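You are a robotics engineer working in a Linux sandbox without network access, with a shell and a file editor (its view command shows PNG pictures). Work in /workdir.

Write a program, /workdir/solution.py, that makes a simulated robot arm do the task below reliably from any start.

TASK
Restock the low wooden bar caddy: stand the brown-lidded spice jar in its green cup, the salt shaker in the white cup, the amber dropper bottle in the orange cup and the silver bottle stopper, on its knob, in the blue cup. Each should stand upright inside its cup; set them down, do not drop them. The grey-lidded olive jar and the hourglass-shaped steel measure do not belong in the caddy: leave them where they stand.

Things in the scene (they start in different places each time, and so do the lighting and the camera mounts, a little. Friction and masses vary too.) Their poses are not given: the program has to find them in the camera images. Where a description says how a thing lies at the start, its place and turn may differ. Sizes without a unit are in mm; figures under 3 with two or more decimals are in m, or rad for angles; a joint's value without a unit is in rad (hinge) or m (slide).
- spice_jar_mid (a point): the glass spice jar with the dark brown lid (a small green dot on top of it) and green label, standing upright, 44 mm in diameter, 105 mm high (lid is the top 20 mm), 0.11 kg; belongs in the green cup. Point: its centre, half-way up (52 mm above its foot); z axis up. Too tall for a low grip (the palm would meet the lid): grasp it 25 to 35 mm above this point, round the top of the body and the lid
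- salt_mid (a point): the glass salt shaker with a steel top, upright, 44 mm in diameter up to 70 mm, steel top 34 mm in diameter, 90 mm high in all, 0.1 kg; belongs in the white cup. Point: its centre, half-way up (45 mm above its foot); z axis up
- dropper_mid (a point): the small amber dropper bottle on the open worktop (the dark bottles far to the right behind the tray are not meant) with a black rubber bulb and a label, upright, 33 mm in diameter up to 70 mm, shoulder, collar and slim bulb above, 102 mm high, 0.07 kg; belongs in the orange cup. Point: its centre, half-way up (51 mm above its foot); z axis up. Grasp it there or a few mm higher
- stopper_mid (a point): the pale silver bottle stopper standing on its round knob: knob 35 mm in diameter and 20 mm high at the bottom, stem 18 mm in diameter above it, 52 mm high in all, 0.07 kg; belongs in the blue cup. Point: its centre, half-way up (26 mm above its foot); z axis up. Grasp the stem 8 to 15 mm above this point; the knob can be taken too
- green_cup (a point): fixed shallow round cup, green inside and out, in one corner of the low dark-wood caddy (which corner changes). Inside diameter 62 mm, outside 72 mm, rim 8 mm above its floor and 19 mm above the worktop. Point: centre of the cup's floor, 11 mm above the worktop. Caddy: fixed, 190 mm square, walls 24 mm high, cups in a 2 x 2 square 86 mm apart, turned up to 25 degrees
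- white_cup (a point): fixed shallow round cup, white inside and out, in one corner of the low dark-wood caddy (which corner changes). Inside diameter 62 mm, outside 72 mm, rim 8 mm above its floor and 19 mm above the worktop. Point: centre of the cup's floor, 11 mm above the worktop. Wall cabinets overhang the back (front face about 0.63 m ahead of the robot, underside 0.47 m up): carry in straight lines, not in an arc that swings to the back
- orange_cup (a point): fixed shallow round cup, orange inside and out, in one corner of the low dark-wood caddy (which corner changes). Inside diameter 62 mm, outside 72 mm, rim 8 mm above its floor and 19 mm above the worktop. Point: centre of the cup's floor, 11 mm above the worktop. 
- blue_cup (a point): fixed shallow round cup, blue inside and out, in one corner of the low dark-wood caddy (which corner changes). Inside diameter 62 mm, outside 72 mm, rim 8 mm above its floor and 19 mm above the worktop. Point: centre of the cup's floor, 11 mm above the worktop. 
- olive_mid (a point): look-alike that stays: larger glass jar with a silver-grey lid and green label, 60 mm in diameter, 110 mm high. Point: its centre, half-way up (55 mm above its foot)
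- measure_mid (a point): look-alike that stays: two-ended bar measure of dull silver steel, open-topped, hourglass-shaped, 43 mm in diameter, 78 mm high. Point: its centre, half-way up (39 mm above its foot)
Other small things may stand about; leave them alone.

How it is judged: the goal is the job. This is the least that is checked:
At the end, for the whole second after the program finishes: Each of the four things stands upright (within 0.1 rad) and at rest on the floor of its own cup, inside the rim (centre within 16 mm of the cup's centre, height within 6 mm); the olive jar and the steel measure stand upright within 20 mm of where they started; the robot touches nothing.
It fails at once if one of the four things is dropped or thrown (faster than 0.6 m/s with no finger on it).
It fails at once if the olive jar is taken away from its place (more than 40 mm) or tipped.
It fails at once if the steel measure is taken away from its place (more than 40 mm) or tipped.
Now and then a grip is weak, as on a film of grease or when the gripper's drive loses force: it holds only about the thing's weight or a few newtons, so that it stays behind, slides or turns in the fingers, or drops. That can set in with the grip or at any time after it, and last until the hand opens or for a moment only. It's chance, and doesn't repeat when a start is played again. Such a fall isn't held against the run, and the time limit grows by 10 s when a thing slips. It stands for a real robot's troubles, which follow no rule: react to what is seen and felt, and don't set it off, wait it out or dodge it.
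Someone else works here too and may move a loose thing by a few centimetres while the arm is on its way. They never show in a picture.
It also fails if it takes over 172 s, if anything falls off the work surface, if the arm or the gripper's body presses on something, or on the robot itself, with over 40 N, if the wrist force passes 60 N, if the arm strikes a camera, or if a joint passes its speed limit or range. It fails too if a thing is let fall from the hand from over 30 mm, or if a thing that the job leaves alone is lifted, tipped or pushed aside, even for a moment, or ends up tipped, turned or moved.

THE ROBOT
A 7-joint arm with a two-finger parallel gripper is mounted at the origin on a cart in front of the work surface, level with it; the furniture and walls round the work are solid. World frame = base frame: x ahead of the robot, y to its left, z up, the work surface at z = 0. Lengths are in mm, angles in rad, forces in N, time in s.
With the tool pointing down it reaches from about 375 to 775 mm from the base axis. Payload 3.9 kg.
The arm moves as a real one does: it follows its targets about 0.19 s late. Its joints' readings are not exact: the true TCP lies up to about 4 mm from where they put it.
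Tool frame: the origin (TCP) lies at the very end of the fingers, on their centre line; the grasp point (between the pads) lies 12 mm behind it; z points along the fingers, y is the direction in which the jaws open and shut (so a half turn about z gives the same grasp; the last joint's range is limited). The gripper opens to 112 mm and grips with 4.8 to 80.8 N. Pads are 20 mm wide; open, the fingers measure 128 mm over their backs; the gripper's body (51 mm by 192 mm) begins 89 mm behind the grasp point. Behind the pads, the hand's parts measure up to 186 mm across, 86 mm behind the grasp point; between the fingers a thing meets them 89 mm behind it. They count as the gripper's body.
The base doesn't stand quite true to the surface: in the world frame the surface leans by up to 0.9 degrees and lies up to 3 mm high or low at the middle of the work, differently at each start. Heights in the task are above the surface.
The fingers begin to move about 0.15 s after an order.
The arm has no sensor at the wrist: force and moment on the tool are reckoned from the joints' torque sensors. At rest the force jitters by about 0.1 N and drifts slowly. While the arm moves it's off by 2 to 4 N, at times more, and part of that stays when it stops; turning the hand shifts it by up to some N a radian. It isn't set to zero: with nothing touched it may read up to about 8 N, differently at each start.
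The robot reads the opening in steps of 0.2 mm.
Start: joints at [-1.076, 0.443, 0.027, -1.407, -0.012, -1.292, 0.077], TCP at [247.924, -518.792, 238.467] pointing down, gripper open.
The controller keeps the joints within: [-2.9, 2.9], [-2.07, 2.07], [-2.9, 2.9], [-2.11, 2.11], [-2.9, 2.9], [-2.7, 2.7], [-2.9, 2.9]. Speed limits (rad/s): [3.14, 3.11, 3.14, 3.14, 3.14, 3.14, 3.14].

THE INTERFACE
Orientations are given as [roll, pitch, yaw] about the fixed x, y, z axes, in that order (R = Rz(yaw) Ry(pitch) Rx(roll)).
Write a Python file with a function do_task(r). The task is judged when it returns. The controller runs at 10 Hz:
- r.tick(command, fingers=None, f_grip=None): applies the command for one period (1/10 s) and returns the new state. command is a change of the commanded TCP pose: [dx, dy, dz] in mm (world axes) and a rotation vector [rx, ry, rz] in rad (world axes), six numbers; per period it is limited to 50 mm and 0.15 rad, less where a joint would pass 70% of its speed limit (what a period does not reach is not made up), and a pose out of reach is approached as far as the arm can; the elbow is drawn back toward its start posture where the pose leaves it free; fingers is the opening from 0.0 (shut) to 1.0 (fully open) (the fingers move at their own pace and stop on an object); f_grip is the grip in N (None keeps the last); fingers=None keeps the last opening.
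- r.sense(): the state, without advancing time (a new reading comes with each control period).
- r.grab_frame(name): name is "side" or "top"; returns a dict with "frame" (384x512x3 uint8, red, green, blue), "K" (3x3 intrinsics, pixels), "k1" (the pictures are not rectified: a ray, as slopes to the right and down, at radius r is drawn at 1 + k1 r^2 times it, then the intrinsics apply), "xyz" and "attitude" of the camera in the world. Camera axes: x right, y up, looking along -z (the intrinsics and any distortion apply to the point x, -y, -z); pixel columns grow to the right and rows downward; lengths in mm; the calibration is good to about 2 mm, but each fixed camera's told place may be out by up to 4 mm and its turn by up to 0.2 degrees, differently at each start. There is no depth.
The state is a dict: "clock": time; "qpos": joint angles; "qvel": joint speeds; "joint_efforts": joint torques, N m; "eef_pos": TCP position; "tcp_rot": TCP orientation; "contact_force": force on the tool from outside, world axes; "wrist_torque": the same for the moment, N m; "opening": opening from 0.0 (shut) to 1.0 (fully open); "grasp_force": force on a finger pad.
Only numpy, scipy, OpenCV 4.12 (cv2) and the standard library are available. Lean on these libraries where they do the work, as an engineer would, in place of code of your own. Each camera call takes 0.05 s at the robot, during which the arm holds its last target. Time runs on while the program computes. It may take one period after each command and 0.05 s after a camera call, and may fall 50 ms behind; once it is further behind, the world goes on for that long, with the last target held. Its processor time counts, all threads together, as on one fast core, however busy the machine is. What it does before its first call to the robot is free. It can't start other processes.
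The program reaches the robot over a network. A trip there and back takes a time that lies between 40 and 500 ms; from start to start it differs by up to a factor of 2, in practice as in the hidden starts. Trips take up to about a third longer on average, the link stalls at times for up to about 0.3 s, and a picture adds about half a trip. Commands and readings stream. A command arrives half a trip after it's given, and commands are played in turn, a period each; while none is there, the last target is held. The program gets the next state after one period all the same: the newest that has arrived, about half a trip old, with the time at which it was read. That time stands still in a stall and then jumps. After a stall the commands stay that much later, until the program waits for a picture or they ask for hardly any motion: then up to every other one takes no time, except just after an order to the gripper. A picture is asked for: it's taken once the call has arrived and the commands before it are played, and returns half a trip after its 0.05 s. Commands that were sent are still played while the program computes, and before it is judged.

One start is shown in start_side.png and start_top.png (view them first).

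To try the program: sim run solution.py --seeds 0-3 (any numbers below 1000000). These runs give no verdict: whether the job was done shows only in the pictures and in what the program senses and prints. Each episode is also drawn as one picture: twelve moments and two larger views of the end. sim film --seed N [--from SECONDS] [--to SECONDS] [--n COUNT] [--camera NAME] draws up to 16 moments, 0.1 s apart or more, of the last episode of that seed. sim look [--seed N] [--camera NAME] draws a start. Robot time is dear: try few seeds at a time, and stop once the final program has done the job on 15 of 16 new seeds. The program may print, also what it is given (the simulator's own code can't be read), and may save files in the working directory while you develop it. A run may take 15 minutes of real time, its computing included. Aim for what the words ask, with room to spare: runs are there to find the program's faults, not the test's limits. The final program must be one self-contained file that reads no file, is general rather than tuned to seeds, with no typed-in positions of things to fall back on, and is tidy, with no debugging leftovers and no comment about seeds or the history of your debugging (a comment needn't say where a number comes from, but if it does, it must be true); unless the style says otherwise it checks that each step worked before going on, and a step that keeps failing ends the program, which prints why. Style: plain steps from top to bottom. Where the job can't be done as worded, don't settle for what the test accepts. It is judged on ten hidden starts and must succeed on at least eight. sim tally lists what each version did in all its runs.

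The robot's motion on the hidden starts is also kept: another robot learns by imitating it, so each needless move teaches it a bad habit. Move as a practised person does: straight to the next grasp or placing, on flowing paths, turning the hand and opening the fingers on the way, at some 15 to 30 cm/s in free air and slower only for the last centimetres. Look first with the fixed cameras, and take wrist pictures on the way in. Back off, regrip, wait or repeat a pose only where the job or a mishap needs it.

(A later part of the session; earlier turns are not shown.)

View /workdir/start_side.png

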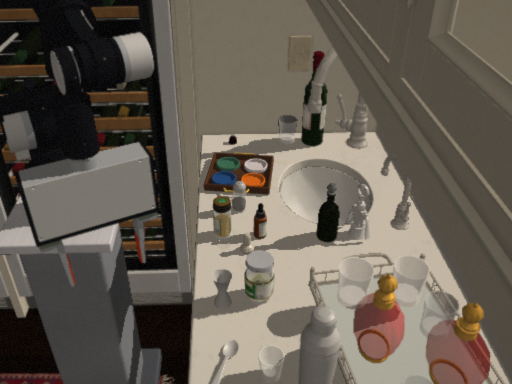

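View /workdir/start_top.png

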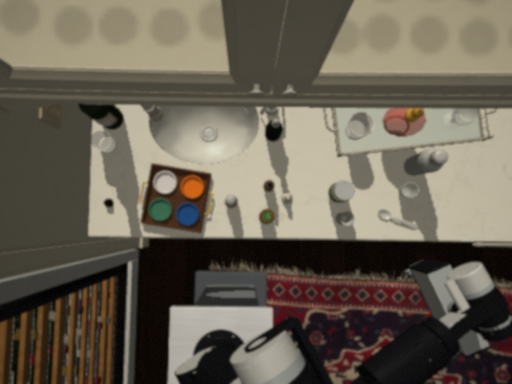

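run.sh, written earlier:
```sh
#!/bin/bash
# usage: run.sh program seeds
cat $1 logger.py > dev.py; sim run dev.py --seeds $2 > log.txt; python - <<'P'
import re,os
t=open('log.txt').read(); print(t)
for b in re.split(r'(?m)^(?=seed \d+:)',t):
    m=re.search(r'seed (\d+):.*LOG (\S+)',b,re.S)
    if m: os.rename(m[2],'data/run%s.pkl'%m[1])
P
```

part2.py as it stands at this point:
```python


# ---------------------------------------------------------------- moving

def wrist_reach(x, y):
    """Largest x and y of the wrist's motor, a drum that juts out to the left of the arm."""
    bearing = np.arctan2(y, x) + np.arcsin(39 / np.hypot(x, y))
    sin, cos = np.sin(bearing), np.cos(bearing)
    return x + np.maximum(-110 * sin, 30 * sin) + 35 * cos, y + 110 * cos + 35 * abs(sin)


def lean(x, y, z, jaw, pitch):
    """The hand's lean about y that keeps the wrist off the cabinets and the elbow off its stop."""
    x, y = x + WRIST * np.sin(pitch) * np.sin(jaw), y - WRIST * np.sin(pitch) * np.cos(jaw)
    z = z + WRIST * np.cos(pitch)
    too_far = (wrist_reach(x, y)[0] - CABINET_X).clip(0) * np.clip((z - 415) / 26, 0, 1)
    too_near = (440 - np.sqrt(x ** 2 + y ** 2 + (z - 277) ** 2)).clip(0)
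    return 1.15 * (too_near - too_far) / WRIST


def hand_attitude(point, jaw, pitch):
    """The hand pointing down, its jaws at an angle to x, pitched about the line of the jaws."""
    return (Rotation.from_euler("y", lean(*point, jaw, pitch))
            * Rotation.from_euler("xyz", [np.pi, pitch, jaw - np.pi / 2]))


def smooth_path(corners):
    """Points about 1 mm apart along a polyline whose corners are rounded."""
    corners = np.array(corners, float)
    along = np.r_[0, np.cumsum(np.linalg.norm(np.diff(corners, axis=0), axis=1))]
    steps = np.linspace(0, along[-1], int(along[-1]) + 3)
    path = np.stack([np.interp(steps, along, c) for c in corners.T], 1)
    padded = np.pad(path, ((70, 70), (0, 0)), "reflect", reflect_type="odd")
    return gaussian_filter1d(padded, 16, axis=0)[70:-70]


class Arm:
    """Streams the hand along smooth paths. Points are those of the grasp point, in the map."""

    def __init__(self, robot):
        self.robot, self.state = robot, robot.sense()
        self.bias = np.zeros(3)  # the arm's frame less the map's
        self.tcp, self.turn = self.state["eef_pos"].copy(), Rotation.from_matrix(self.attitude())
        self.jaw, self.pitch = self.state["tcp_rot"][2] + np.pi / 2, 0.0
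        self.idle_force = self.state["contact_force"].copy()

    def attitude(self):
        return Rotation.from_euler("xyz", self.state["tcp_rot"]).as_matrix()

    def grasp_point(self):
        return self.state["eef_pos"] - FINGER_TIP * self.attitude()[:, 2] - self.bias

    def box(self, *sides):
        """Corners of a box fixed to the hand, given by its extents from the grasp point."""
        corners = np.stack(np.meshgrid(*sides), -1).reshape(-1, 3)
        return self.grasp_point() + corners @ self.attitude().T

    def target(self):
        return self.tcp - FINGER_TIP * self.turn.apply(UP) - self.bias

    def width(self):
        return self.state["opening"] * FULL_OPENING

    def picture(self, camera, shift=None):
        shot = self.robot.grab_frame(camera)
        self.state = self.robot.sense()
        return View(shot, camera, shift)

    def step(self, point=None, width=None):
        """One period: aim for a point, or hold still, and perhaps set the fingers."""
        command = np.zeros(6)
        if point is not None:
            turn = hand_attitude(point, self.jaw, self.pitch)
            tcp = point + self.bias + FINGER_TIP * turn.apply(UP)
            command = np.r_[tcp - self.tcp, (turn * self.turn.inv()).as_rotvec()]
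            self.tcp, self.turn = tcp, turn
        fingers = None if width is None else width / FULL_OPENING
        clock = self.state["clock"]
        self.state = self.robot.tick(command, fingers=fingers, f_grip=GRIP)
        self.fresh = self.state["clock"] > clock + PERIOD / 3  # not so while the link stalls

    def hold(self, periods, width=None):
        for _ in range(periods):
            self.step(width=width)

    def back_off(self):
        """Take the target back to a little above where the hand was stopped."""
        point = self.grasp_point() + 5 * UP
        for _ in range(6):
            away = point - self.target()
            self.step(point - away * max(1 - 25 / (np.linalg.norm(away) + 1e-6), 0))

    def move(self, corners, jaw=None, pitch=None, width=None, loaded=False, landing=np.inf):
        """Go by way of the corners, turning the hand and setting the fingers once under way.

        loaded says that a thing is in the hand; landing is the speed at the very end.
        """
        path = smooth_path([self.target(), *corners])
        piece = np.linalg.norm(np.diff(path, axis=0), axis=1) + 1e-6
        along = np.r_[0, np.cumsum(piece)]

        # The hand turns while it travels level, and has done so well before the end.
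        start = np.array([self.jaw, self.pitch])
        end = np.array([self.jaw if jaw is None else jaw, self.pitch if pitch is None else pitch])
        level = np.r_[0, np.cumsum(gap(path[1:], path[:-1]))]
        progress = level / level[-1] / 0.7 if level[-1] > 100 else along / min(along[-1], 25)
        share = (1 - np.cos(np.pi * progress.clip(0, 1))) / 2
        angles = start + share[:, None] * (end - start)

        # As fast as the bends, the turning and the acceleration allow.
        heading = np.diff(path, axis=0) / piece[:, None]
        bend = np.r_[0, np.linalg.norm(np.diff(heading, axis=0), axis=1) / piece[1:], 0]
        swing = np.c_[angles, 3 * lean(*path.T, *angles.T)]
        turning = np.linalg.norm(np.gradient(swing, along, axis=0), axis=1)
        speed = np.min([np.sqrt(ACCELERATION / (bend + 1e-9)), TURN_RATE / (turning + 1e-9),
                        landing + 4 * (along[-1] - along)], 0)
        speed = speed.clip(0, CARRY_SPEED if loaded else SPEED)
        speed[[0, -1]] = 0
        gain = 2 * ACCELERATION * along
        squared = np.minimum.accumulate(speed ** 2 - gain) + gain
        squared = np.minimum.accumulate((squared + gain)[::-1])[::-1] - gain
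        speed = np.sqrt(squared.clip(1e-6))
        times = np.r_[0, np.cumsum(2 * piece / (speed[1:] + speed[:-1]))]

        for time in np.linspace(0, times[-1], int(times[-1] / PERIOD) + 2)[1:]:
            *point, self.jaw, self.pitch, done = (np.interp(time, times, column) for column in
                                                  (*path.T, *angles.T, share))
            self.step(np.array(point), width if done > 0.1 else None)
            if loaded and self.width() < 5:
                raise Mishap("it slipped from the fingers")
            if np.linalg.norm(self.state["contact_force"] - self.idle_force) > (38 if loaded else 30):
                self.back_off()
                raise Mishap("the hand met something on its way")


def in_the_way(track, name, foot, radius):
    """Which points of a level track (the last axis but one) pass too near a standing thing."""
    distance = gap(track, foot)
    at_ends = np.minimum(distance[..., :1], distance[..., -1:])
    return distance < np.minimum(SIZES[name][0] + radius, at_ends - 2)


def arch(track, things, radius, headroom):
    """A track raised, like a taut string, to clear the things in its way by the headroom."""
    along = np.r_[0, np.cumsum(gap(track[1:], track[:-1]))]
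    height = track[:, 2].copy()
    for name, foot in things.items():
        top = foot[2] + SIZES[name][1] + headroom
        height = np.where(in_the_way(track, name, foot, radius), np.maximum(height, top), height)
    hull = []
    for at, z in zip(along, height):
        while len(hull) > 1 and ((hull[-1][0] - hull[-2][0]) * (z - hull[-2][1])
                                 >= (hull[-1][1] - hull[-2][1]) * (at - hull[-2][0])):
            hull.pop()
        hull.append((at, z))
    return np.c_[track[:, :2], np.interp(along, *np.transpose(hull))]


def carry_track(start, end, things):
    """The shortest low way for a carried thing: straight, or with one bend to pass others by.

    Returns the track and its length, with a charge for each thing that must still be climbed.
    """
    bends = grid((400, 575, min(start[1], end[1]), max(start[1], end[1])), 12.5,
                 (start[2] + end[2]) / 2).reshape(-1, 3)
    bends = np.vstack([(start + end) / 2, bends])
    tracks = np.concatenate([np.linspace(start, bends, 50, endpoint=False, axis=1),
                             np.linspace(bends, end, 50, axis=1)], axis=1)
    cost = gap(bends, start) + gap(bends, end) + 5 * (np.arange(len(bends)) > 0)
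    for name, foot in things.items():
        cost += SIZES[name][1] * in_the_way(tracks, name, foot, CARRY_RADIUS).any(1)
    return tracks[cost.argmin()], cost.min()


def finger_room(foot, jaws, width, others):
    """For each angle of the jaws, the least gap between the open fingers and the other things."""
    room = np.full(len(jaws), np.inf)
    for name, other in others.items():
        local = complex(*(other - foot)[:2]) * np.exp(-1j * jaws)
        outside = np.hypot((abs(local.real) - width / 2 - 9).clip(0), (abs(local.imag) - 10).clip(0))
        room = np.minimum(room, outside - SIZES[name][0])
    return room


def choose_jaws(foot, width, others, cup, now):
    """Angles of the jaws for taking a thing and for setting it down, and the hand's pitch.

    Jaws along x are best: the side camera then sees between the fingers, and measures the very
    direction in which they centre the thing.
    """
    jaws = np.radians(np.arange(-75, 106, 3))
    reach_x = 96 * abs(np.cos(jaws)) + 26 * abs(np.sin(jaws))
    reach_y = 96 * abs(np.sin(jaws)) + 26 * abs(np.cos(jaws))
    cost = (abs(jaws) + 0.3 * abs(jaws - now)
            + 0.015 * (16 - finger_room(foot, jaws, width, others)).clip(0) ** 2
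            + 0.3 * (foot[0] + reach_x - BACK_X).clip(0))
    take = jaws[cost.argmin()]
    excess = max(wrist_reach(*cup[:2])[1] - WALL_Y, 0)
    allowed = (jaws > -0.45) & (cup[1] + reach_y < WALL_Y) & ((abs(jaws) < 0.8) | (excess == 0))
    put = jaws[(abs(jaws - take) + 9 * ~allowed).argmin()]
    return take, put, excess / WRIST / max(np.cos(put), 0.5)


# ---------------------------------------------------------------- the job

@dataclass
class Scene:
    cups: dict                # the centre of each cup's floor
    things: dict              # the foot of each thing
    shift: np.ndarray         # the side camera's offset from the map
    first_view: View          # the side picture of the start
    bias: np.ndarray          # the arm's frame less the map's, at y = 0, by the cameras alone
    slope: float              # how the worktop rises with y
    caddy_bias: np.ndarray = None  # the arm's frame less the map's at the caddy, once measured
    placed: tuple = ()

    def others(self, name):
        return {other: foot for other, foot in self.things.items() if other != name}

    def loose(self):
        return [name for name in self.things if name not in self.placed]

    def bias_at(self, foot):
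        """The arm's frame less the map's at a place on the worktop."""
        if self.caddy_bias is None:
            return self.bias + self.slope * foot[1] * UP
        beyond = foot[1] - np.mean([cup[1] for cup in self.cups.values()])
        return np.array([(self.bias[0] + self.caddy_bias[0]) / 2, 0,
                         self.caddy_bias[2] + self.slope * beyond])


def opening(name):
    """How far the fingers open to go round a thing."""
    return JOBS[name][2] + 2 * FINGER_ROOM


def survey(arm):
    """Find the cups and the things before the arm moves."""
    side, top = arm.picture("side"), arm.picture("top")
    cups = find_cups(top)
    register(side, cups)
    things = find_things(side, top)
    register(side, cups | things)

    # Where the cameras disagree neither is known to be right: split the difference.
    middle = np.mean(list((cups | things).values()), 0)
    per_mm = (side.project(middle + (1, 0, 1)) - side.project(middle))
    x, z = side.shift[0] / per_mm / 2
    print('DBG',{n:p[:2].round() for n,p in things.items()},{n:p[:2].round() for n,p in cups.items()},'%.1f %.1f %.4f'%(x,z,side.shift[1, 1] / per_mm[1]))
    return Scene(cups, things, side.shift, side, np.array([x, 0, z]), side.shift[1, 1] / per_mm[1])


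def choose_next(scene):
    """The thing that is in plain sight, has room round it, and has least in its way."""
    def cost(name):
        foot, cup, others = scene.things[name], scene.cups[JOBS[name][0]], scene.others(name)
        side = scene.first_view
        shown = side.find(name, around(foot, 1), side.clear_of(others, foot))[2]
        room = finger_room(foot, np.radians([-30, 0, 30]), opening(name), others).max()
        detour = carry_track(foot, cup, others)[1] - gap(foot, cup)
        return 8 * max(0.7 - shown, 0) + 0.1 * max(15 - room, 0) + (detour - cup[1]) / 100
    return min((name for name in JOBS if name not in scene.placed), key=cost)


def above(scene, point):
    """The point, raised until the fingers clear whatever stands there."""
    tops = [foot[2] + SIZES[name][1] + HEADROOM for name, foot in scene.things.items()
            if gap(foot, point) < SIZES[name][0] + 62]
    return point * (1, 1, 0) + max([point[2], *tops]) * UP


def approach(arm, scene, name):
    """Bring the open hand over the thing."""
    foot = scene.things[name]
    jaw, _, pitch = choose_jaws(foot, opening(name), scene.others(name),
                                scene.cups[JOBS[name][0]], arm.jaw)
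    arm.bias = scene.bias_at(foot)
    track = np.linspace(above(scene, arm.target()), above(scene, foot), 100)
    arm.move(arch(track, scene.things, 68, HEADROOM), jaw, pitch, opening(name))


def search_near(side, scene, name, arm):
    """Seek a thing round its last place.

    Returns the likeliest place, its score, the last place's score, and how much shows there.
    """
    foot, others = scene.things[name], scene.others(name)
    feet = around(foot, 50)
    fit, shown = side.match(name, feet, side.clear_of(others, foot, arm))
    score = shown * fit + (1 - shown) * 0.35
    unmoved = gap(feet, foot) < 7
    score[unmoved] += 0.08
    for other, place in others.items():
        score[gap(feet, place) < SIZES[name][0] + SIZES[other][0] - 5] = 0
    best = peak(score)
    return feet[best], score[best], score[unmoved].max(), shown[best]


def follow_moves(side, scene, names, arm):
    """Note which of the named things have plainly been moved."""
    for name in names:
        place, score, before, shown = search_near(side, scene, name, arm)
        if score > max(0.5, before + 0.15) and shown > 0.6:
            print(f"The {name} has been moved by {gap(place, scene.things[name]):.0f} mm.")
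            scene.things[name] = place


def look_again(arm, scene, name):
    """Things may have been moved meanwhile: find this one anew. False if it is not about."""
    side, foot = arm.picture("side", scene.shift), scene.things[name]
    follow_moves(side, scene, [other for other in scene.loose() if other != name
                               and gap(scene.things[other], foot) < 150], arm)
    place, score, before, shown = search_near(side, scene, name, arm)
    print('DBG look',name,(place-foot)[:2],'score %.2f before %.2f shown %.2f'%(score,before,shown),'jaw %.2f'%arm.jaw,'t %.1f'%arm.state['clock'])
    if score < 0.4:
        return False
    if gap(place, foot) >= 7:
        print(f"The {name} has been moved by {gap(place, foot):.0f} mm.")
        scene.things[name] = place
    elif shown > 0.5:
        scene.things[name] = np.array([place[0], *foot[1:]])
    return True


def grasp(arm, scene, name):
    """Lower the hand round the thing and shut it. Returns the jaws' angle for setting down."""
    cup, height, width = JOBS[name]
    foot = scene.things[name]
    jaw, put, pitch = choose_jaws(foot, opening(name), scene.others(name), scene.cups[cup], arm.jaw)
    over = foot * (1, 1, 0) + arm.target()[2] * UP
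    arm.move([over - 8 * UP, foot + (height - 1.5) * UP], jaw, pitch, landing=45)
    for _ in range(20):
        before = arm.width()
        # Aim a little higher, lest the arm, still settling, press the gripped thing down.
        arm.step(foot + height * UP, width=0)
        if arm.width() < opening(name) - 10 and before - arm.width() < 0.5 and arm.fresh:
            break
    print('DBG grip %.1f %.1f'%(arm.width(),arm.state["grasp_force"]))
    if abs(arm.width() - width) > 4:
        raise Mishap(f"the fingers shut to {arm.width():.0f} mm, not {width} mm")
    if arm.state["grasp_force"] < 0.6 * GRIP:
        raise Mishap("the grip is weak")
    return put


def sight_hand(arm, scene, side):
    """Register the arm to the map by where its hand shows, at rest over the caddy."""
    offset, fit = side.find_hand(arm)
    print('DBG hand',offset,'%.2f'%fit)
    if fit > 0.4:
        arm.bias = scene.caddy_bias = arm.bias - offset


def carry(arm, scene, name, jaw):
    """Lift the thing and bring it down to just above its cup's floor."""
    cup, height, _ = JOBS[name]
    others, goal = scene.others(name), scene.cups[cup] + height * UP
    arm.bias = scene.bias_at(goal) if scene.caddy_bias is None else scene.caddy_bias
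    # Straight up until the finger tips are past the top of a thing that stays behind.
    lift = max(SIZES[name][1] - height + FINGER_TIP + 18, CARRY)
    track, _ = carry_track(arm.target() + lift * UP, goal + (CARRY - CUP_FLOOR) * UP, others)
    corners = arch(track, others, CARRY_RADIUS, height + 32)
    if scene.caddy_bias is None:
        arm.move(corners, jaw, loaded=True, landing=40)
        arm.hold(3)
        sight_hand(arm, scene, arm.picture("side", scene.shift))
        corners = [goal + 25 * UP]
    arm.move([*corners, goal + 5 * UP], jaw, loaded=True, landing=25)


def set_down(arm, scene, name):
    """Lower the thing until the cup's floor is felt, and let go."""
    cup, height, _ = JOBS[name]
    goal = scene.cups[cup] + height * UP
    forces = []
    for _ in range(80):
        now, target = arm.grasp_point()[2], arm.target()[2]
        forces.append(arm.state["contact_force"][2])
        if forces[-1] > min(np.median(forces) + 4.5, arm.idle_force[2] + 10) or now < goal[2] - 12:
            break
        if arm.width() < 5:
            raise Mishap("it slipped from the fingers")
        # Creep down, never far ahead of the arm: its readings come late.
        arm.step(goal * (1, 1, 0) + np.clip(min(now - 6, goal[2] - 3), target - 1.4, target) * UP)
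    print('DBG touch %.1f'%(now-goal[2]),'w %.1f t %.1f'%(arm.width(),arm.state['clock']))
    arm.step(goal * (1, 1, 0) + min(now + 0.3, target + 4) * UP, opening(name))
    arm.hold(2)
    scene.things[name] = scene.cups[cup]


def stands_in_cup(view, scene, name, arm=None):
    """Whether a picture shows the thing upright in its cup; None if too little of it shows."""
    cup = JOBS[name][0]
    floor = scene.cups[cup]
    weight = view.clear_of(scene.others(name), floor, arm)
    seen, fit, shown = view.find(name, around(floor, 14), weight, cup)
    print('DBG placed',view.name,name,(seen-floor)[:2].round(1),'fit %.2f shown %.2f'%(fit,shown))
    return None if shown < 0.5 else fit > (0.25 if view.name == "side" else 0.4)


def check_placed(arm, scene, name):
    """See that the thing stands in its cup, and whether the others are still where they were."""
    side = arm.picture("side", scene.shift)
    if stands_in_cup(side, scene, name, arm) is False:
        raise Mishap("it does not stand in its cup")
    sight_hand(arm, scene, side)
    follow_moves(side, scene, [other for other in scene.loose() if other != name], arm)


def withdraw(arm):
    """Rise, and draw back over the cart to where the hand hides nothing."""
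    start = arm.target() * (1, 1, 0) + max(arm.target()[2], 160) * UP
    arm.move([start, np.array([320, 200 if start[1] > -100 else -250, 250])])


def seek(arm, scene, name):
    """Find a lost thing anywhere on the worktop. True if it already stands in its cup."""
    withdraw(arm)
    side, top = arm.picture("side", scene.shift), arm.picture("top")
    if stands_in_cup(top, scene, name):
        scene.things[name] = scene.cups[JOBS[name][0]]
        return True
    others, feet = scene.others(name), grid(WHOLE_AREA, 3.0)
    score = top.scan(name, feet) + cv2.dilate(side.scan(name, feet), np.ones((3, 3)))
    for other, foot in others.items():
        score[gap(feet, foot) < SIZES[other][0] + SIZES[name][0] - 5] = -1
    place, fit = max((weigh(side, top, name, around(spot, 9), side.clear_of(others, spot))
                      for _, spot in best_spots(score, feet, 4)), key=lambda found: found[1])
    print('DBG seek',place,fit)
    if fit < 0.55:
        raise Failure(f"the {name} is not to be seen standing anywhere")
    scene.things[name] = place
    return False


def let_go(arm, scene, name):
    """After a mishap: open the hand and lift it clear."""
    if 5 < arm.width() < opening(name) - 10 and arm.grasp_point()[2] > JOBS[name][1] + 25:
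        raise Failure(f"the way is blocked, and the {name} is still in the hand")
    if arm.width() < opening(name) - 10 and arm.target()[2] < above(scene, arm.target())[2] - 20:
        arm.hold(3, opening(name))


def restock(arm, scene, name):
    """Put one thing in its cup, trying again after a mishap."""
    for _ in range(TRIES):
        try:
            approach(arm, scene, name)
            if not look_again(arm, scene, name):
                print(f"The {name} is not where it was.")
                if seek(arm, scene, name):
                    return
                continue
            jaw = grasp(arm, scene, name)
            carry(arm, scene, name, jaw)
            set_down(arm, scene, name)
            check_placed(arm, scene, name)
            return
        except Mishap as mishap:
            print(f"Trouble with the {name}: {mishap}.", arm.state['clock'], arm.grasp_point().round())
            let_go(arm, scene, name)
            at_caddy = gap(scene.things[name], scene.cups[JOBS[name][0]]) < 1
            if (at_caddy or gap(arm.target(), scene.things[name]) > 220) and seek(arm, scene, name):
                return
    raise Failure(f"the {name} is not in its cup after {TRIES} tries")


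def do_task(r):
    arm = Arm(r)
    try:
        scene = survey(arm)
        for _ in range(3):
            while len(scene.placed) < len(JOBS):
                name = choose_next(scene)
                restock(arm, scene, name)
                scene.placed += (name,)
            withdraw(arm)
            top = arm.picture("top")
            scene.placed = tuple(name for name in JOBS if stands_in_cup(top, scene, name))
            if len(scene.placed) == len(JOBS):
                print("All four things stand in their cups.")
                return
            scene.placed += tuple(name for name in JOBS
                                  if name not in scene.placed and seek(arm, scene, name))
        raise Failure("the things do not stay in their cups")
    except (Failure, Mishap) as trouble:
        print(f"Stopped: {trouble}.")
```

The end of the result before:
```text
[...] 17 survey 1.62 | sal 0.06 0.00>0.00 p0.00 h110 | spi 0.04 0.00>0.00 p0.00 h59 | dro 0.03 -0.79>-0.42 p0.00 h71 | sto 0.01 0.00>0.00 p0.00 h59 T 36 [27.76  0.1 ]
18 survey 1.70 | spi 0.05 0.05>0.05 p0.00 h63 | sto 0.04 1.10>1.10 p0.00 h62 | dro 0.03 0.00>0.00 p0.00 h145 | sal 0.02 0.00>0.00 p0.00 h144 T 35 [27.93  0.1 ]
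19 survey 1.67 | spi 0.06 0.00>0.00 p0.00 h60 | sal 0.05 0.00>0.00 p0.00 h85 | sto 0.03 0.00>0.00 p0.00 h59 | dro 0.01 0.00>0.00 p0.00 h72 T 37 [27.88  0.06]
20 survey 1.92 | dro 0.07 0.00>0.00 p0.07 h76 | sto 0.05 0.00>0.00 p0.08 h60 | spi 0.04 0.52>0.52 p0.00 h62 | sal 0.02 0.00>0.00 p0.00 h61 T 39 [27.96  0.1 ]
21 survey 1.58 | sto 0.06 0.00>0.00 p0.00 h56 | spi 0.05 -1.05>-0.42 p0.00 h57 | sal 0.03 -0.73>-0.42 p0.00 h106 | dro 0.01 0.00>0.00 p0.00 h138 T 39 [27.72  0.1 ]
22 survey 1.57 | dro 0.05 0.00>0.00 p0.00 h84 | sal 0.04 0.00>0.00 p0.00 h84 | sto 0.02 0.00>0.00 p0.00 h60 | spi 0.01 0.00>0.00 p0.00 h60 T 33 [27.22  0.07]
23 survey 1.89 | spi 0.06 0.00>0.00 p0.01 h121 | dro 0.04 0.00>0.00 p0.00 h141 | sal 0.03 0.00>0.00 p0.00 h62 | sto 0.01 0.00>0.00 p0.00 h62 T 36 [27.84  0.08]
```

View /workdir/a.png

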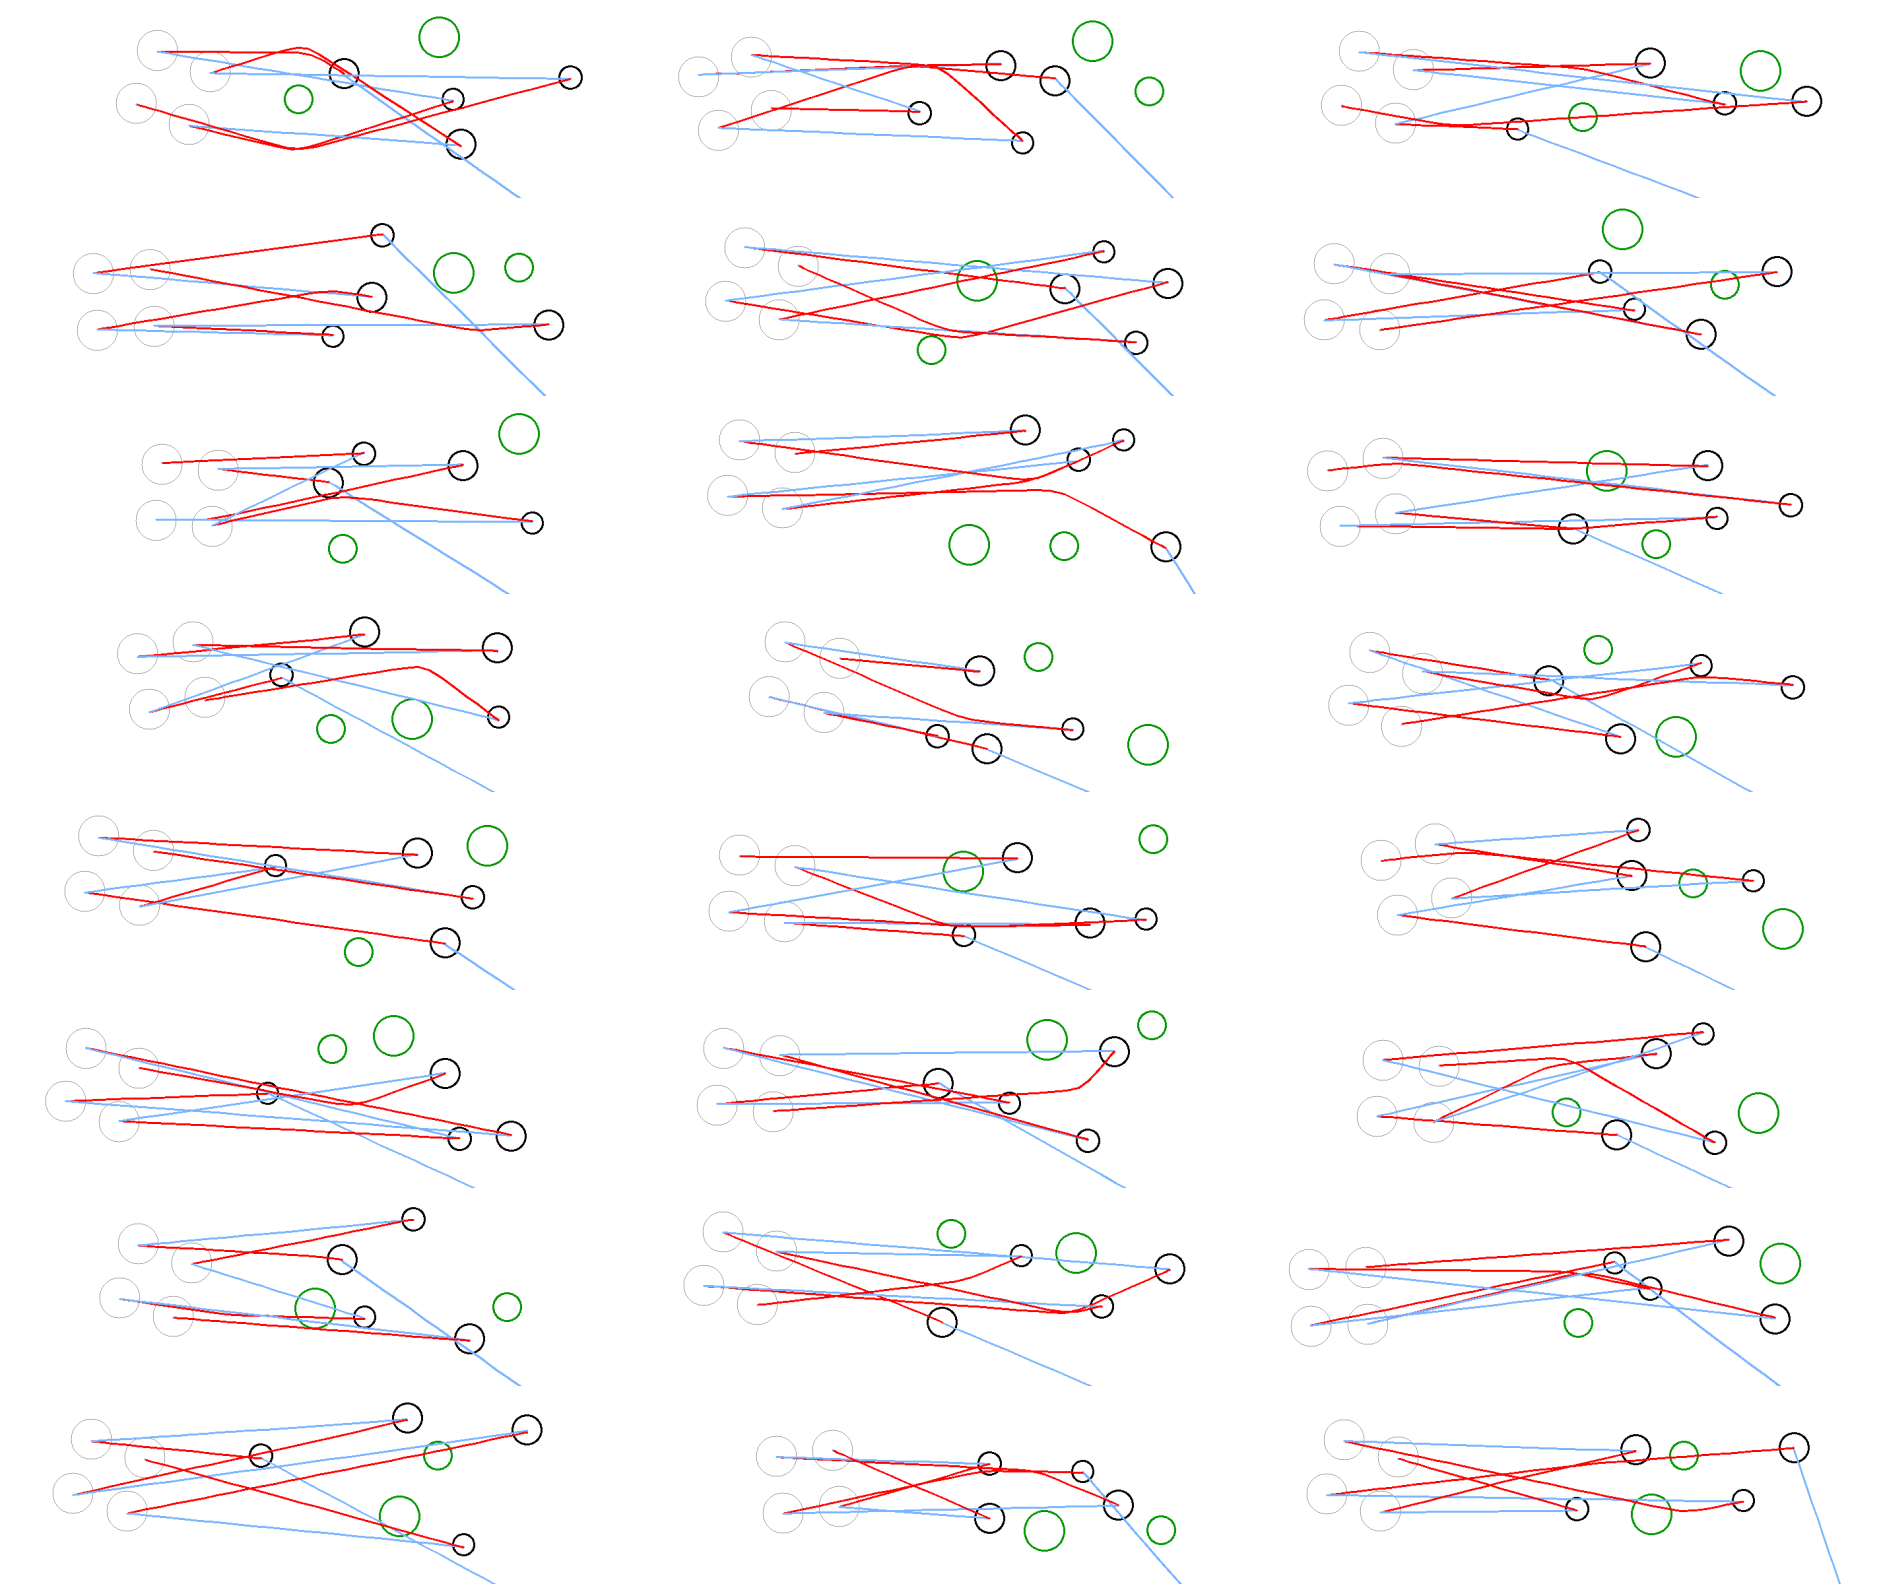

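```bash
cd /workdir; sed -i 's/grid((400, 575, min/grid((400, 565, min/; s/cost = (abs(jaws) + 0.3 \* abs(jaws - now)/cost = (abs(jaws) + 0.3 * abs(jaws - now) + (LEAST_JAW - jaws).clip(0)/; s/(jaws > -0.45)/(jaws > LEAST_JAW)/' part2.py; sed -i 's/^TRIES = 5/LEAST_JAW = -0.45  # over the caddy, the last joint turns the jaws no further than this\nTRIES = 5/' part1.py; cat part1.py part2.py > try.py; ./run.sh try.py 18-23 | grep -v "DBG hand\|LOG\|drawn"
```

```text
seed 18: ran (44.74 s, 1.85 s of it while the program computed)
  peaks (forces smoothed over 0.04 s; joint_speed as a share of its limit): {'wrist_N': 24.62, 'joint_speed': 0.4}; upsets: ['spice_jar was moved 35 mm at 4.1 s']
  printed:
    DBG {'spice jar': array([ 532., -118.]), 'salt shaker': array([ 412., -312.]), 'dropper bottle': array([ 444., -152.]), 'stopper': array([ 593., -226.]), 'olive jar': array([458., -78.]), 'measure': array([ 460., -368.])} {'green': array([555., 190.]), 'white': array([445., 137.]), 'orange': array([474., 219.]), 'blue': array([527., 109.])} -2.1 2.0 0.0067
    DBG look spice jar [33. 18.] score 0.64 before -0.00 shown 0.97 jaw 0.10 t 4.7
    The spice jar has been moved by 38 mm.
    DBG grip 43.6 10.0
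    DBG touch 2.2 w 43.6 t 10.5
    DBG placed side spice jar [ 0. -2.] fit 0.33 shown 1.00
    DBG look stopper [3. 2.] score 0.54 before 0.54 shown 0.99 jaw 1.10 t 14.2
    DBG grip 17.0 10.1
    DBG touch -1.5 w 17.0 t 19.2
    DBG placed side stopper [-2.  0.] fit 0.76 shown 0.35
    DBG look dropper bottle [-2.  1.] score 0.73 before 0.73 shown 1.00 jaw 0.00 t 22.5
    DBG grip 31.7 10.0
    Trouble with the dropper bottle: it slipped from the fingers. 25.025 [ 441. -152.  134.]
    DBG look dropper bottle [-3.  0.] score 0.72 before 0.72 shown 1.00 jaw 0.00 t 25.9
    DBG grip 32.2 10.0
    DBG touch 0.1 w 32.2 t 31.5
    DBG placed side dropper bottle [ 0. -3.] fit 0.52 shown 1.00
    DBG look salt shaker [0. 0.] score 0.59 before 0.59 shown 1.00 jaw 0.00 t 35.4
    DBG grip 36.9 10.4
    DBG touch -0.5 w 36.2 t 41.0
    DBG placed side salt shaker [ 1. -1.] fit 0.34 shown 1.00
    DBG placed top spice jar [ 1. -1.] fit 0.64 shown 1.00
    DBG placed top salt shaker [ 2. -2.] fit 0.54 shown 1.00
    DBG placed top dropper bottle [2. 0.] fit 0.84 shown 1.00
    DBG placed top stopper [-2.  2.] fit 0.88 shown 1.00
    All four things stand in their cups.
seed 19: ran (49.58 s, 2.09 s of it while the program computed)
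  peaks (forces smoothed over 0.04 s; joint_speed as a share of its limit): {'wrist_N': 30.53, 'joint_speed': 0.34}
  printed:
    DBG {'spice jar': array([437., -78.]), 'salt shaker': array([ 518., -422.]), 'dropper bottle': array([ 538., -198.]), 'stopper': array([ 461., -319.]), 'olive jar': array([ 542., -280.]), 'measure': array([570., -91.])} {'green': array([574., 254.]), 'white': array([493., 283.]), 'orange': array([464., 202.]), 'blue': array([545., 173.])} -1.1 -1.9 0.0111
    DBG look spice jar [ 1. -1.] score 0.70 before 0.70 shown 1.00 jaw 0.00 t 5.0
    DBG grip 43.6 10.0
    Trouble with the spice jar: it slipped from the fingers. 7.45 [445. -63. 132.]
    DBG look spice jar [-1. -1.] score 0.72 before 0.72 shown 1.00 jaw 0.00 t 8.6
    DBG grip 43.3 10.0
    DBG touch 2.4 w 43.3 t 14.7
    DBG placed side spice jar [2. 2.] fit 0.39 shown 1.00
    DBG look salt shaker [-1. -1.] score 0.62 before 0.62 shown 1.00 jaw 0.00 t 19.3
    DBG grip 37.2 10.1
    DBG touch -1.9 w 37.2 t 26.3
    DBG placed side salt shaker [-1.  2.] fit 0.35 shown 1.00
    DBG look stopper [1. 0.] score 0.57 before 0.57 shown 1.00 jaw 0.00 t 30.5
    DBG grip 17.3 10.2
    DBG touch -0.9 w 17.0 t 36.5
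    DBG placed side stopper [ 1. -3.] fit 0.51 shown 0.98
    DBG look dropper bottle [1. 1.] score 0.53 before 0.53 shown 0.31 jaw 0.00 t 39.7
    DBG grip 32.4 10.0
    DBG touch -1.6 w 32.4 t 45.5
    DBG placed side dropper bottle [ 0. -1.] fit 0.47 shown 1.00
    DBG placed top spice jar [1. 2.] fit 0.64 shown 1.00
    DBG placed top salt shaker [1. 1.] fit 0.63 shown 1.00
    DBG placed top dropper bottle [ 1. -1.] fit 0.85 shown 1.00
    DBG placed top stopper [0. 2.] fit 0.91 shown 1.00
    All four things stand in their cups.
seed 20: ran (48.45 s, 2.38 s of it while the program computed)
  peaks (forces smoothed over 0.04 s; joint_speed as a share of its limit): {'wrist_N': 26.11, 'joint_speed': 0.3}; upsets: ['spice_jar was moved 26 mm at 3.4 s']
  printed:
    DBG {'spice jar': array([ 442., -390.]), 'salt shaker': array([ 560., -319.]), 'dropper bottle': array([ 527., -146.]), 'stopper': array([ 488., -200.]), 'olive jar': array([ 526., -397.]), 'measure': array([436., -91.])} {'green': array([433., 228.]), 'white': array([519., 231.]), 'orange': array([430., 314.]), 'blue': array([516., 317.])} 1.1 -1.3 -0.0107
    DBG look dropper bottle [-1. -2.] score 0.73 before 0.73 shown 1.00 jaw 0.00 t 5.1
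    DBG grip 32.2 10.0
    DBG touch -3.1 w 32.2 t 12.4
    DBG placed side dropper bottle [ 2. -4.] fit 0.44 shown 1.00
    The spice jar has been moved by 27 mm.
    DBG look stopper [-1. -3.] score 0.46 before 0.46 shown 1.00 jaw 0.00 t 16.5
    DBG grip 16.3 10.1
    DBG touch 0.4 w 16.6 t 22.4
    DBG placed side stopper [-1. -4.] fit 0.54 shown 0.98
    DBG look spice jar [1. 0.] score 0.71 before 0.71 shown 1.00 jaw 0.00 t 27.1
    DBG grip 43.6 10.0
    DBG touch 1.2 w 43.6 t 33.5
    DBG placed side spice jar [ 0. -2.] fit 0.34 shown 1.00
    DBG look salt shaker [-2. -1.] score 0.49 before 0.49 shown 0.51 jaw 0.00 t 37.9
    DBG grip 33.6 10.6
    DBG touch 2.1 w 33.6 t 44.0
    DBG placed side salt shaker [ 2. -3.] fit 0.20 shown 1.00
    DBG placed top spice jar [ 2. -1.] fit 0.54 shown 1.00
    DBG placed top salt shaker [1. 1.] fit 0.45 shown 1.00
    DBG placed top dropper bottle [ 1. -3.] fit 0.50 shown 1.00
    DBG placed top stopper [-1. -2.] fit 0.78 shown 1.00
    All four things stand in their cups.
seed 21: ran (45.65 s, 2.17 s of it while the program computed)
  peaks (forces smoothed over 0.04 s; joint_speed as a share of its limit): {'wrist_N': 29.87, 'joint_speed': 0.4}
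  printed:
    DBG {'spice jar': array([ 592., -217.]), 'salt shaker': array([ 574., -398.]), 'dropper bottle': array([ 400., -302.]), 'stopper': array([534.,   5.]), 'olive jar': array([ 443., -205.]), 'measure': array([ 534., -264.])} {'green': array([478., 289.]), 'white': array([450., 208.]), 'orange': array([531., 180.]), 'blue': array([559., 262.])} -3.2 -2.9 -0.0040
    DBG look stopper [-1. -4.] score 0.60 before 0.60 shown 1.00 jaw 0.00 t 5.2
    DBG grip 16.6 10.0
    DBG touch -1.7 w 16.6 t 10.8
    DBG placed side stopper [ 1. -3.] fit 0.52 shown 0.97
    DBG look spice jar [-1. -2.] score 0.78 before 0.78 shown 0.88 jaw 1.31 t 14.7
    DBG grip 43.6 10.0
    DBG touch 0.7 w 43.6 t 20.6
    DBG placed side spice jar [2. 0.] fit 0.38 shown 0.69
    DBG look salt shaker [-3. -1.] score 0.76 before 0.76 shown 0.99 jaw 0.79 t 24.9
    DBG grip 36.9 10.9
    DBG touch 1.2 w 36.9 t 31.5
    DBG placed side salt shaker [-1.  0.] fit 0.38 shown 0.77
    DBG look dropper bottle [-1.  2.] score 0.85 before 0.85 shown 1.00 jaw 0.00 t 35.2
    DBG grip 32.2 10.0
    DBG touch -3.6 w 32.2 t 41.5
    DBG placed side dropper bottle [ 1. -2.] fit 0.42 shown 1.00
    DBG placed top spice jar [5. 1.] fit 0.68 shown 1.00
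    DBG placed top salt shaker [0. 2.] fit 0.62 shown 1.00
    DBG placed top dropper bottle [ 1. -1.] fit 0.84 shown 1.00
    DBG placed top stopper [2. 1.] fit 0.82 shown 1.00
    All four things stand in their cups.
seed 22: ran (39.67 s, 2.03 s of it while the program computed)
  peaks (forces smoothed over 0.04 s; joint_speed as a share of its limit): {'wrist_N': 29.3, 'joint_speed': 0.35}
  printed:
    DBG {'spice jar': array([ 440., -150.]), 'salt shaker': array([ 460., -344.]), 'dropper bottle': array([ 510., -290.]), 'stopper': array([ 522., -150.]), 'olive jar': array([ 420., -232.]), 'measure': array([ 422., -409.])} {'green': array([543.,  88.]), 'white': array([533., 174.]), 'orange': array([448., 164.]), 'blue': array([457.,  78.])} -0.8 0.5 -0.0014
    DBG look dropper bottle [-1. -1.] score 0.84 before 0.84 shown 1.00 jaw 0.00 t 4.1
    DBG grip 32.0 10.0
    DBG touch 0.9 w 32.0 t 10.8
    DBG placed side dropper bottle [ 1. -3.] fit 0.51 shown 1.00
    DBG look salt shaker [-1. -1.] score 0.63 before 0.63 shown 0.88 jaw 0.00 t 14.6
    DBG grip 36.0 10.7
    DBG touch -1.8 w 36.0 t 20.7
    DBG placed side salt shaker [ 0. -4.] fit 0.55 shown 1.00
    DBG look stopper [0. 0.] score 0.78 before 0.78 shown 1.00 jaw 0.00 t 23.8
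    DBG grip 17.0 10.0
    DBG touch 0.6 w 17.0 t 28.3
    DBG placed side stopper [-2. -1.] fit 0.50 shown 0.99
    DBG look spice jar [0. 0.] score 0.68 before 0.68 shown 0.66 jaw 0.00 t 31.0
    DBG grip 43.6 10.0
    DBG touch -0.4 w 43.6 t 35.6
    DBG placed side spice jar [ 1. -3.] fit 0.38 shown 1.00
    DBG placed top spice jar [ 1. -1.] fit 0.71 shown 1.00
    DBG placed top salt shaker [ 0. -1.] fit 0.78 shown 1.00
    DBG placed top dropper bottle [ 0. -1.] fit 0.84 shown 1.00
    DBG placed top stopper [-2.  5.] fit 0.82 shown 1.00
    All four things stand in their cups.
seed 23: ran (45.13 s, 2.3 s of it while the program computed)
  peaks (forces smoothed over 0.04 s; joint_speed as a share of its limit): {'wrist_N': 21.41, 'joint_speed': 0.36}; upsets: ['spice_jar was moved 27 mm at 3.5 s']
  printed:
    DBG {'spice jar': array([ 546., -418.]), 'salt shaker': array([ 544., -178.]), 'dropper bottle': array([ 467., -342.]), 'stopper': array([454., -90.]), 'olive jar': array([ 446., -202.]), 'measure': array([ 534., -252.])} {'green': array([477., 290.]), 'white': array([450., 208.]), 'orange': array([559., 263.]), 'blue': array([532., 182.])} -2.2 1.8 -0.0069
    DBG look spice jar [23. 19.] score 0.72 before 0.00 shown 0.96 jaw 0.00 t 4.6
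    The spice jar has been moved by 30 mm.
    DBG grip 43.3 10.0
    DBG touch 0.7 w 43.6 t 13.1
    DBG placed side spice jar [ 3. -5.] fit 0.36 shown 0.79
    DBG look dropper bottle [0. 1.] score 0.88 before 0.88 shown 1.00 jaw 0.00 t 17.5
    DBG grip 31.7 10.0
    DBG touch -0.9 w 31.7 t 24.0
    DBG placed side dropper bottle [ 0. -2.] fit 0.54 shown 1.00
    DBG look salt shaker [-1.  2.] score 0.60 before 0.60 shown 0.49 jaw 0.00 t 27.8
    DBG grip 36.2 10.0
    DBG touch 3.7 w 35.0 t 32.8
    DBG placed side salt shaker [ 0. -2.] fit 0.37 shown 1.00
    DBG look stopper [1. 6.] score 0.43 before 0.43 shown 0.04 jaw 0.00 t 35.9
    DBG grip 16.8 9.9
    DBG touch 1.4 w 17.0 t 40.8
    DBG placed side stopper [ 0. -2.] fit 0.44 shown 0.99
    DBG placed top spice jar [ 1. -4.] fit 0.67 shown 1.00
    DBG placed top salt shaker [1. 1.] fit 0.62 shown 1.00
    DBG placed top dropper bottle [-1. -2.] fit 0.80 shown 1.00
    DBG placed top stopper [-1.  3.] fit 0.83 shown 1.00
    All four things stand in their cups.
6 run
```

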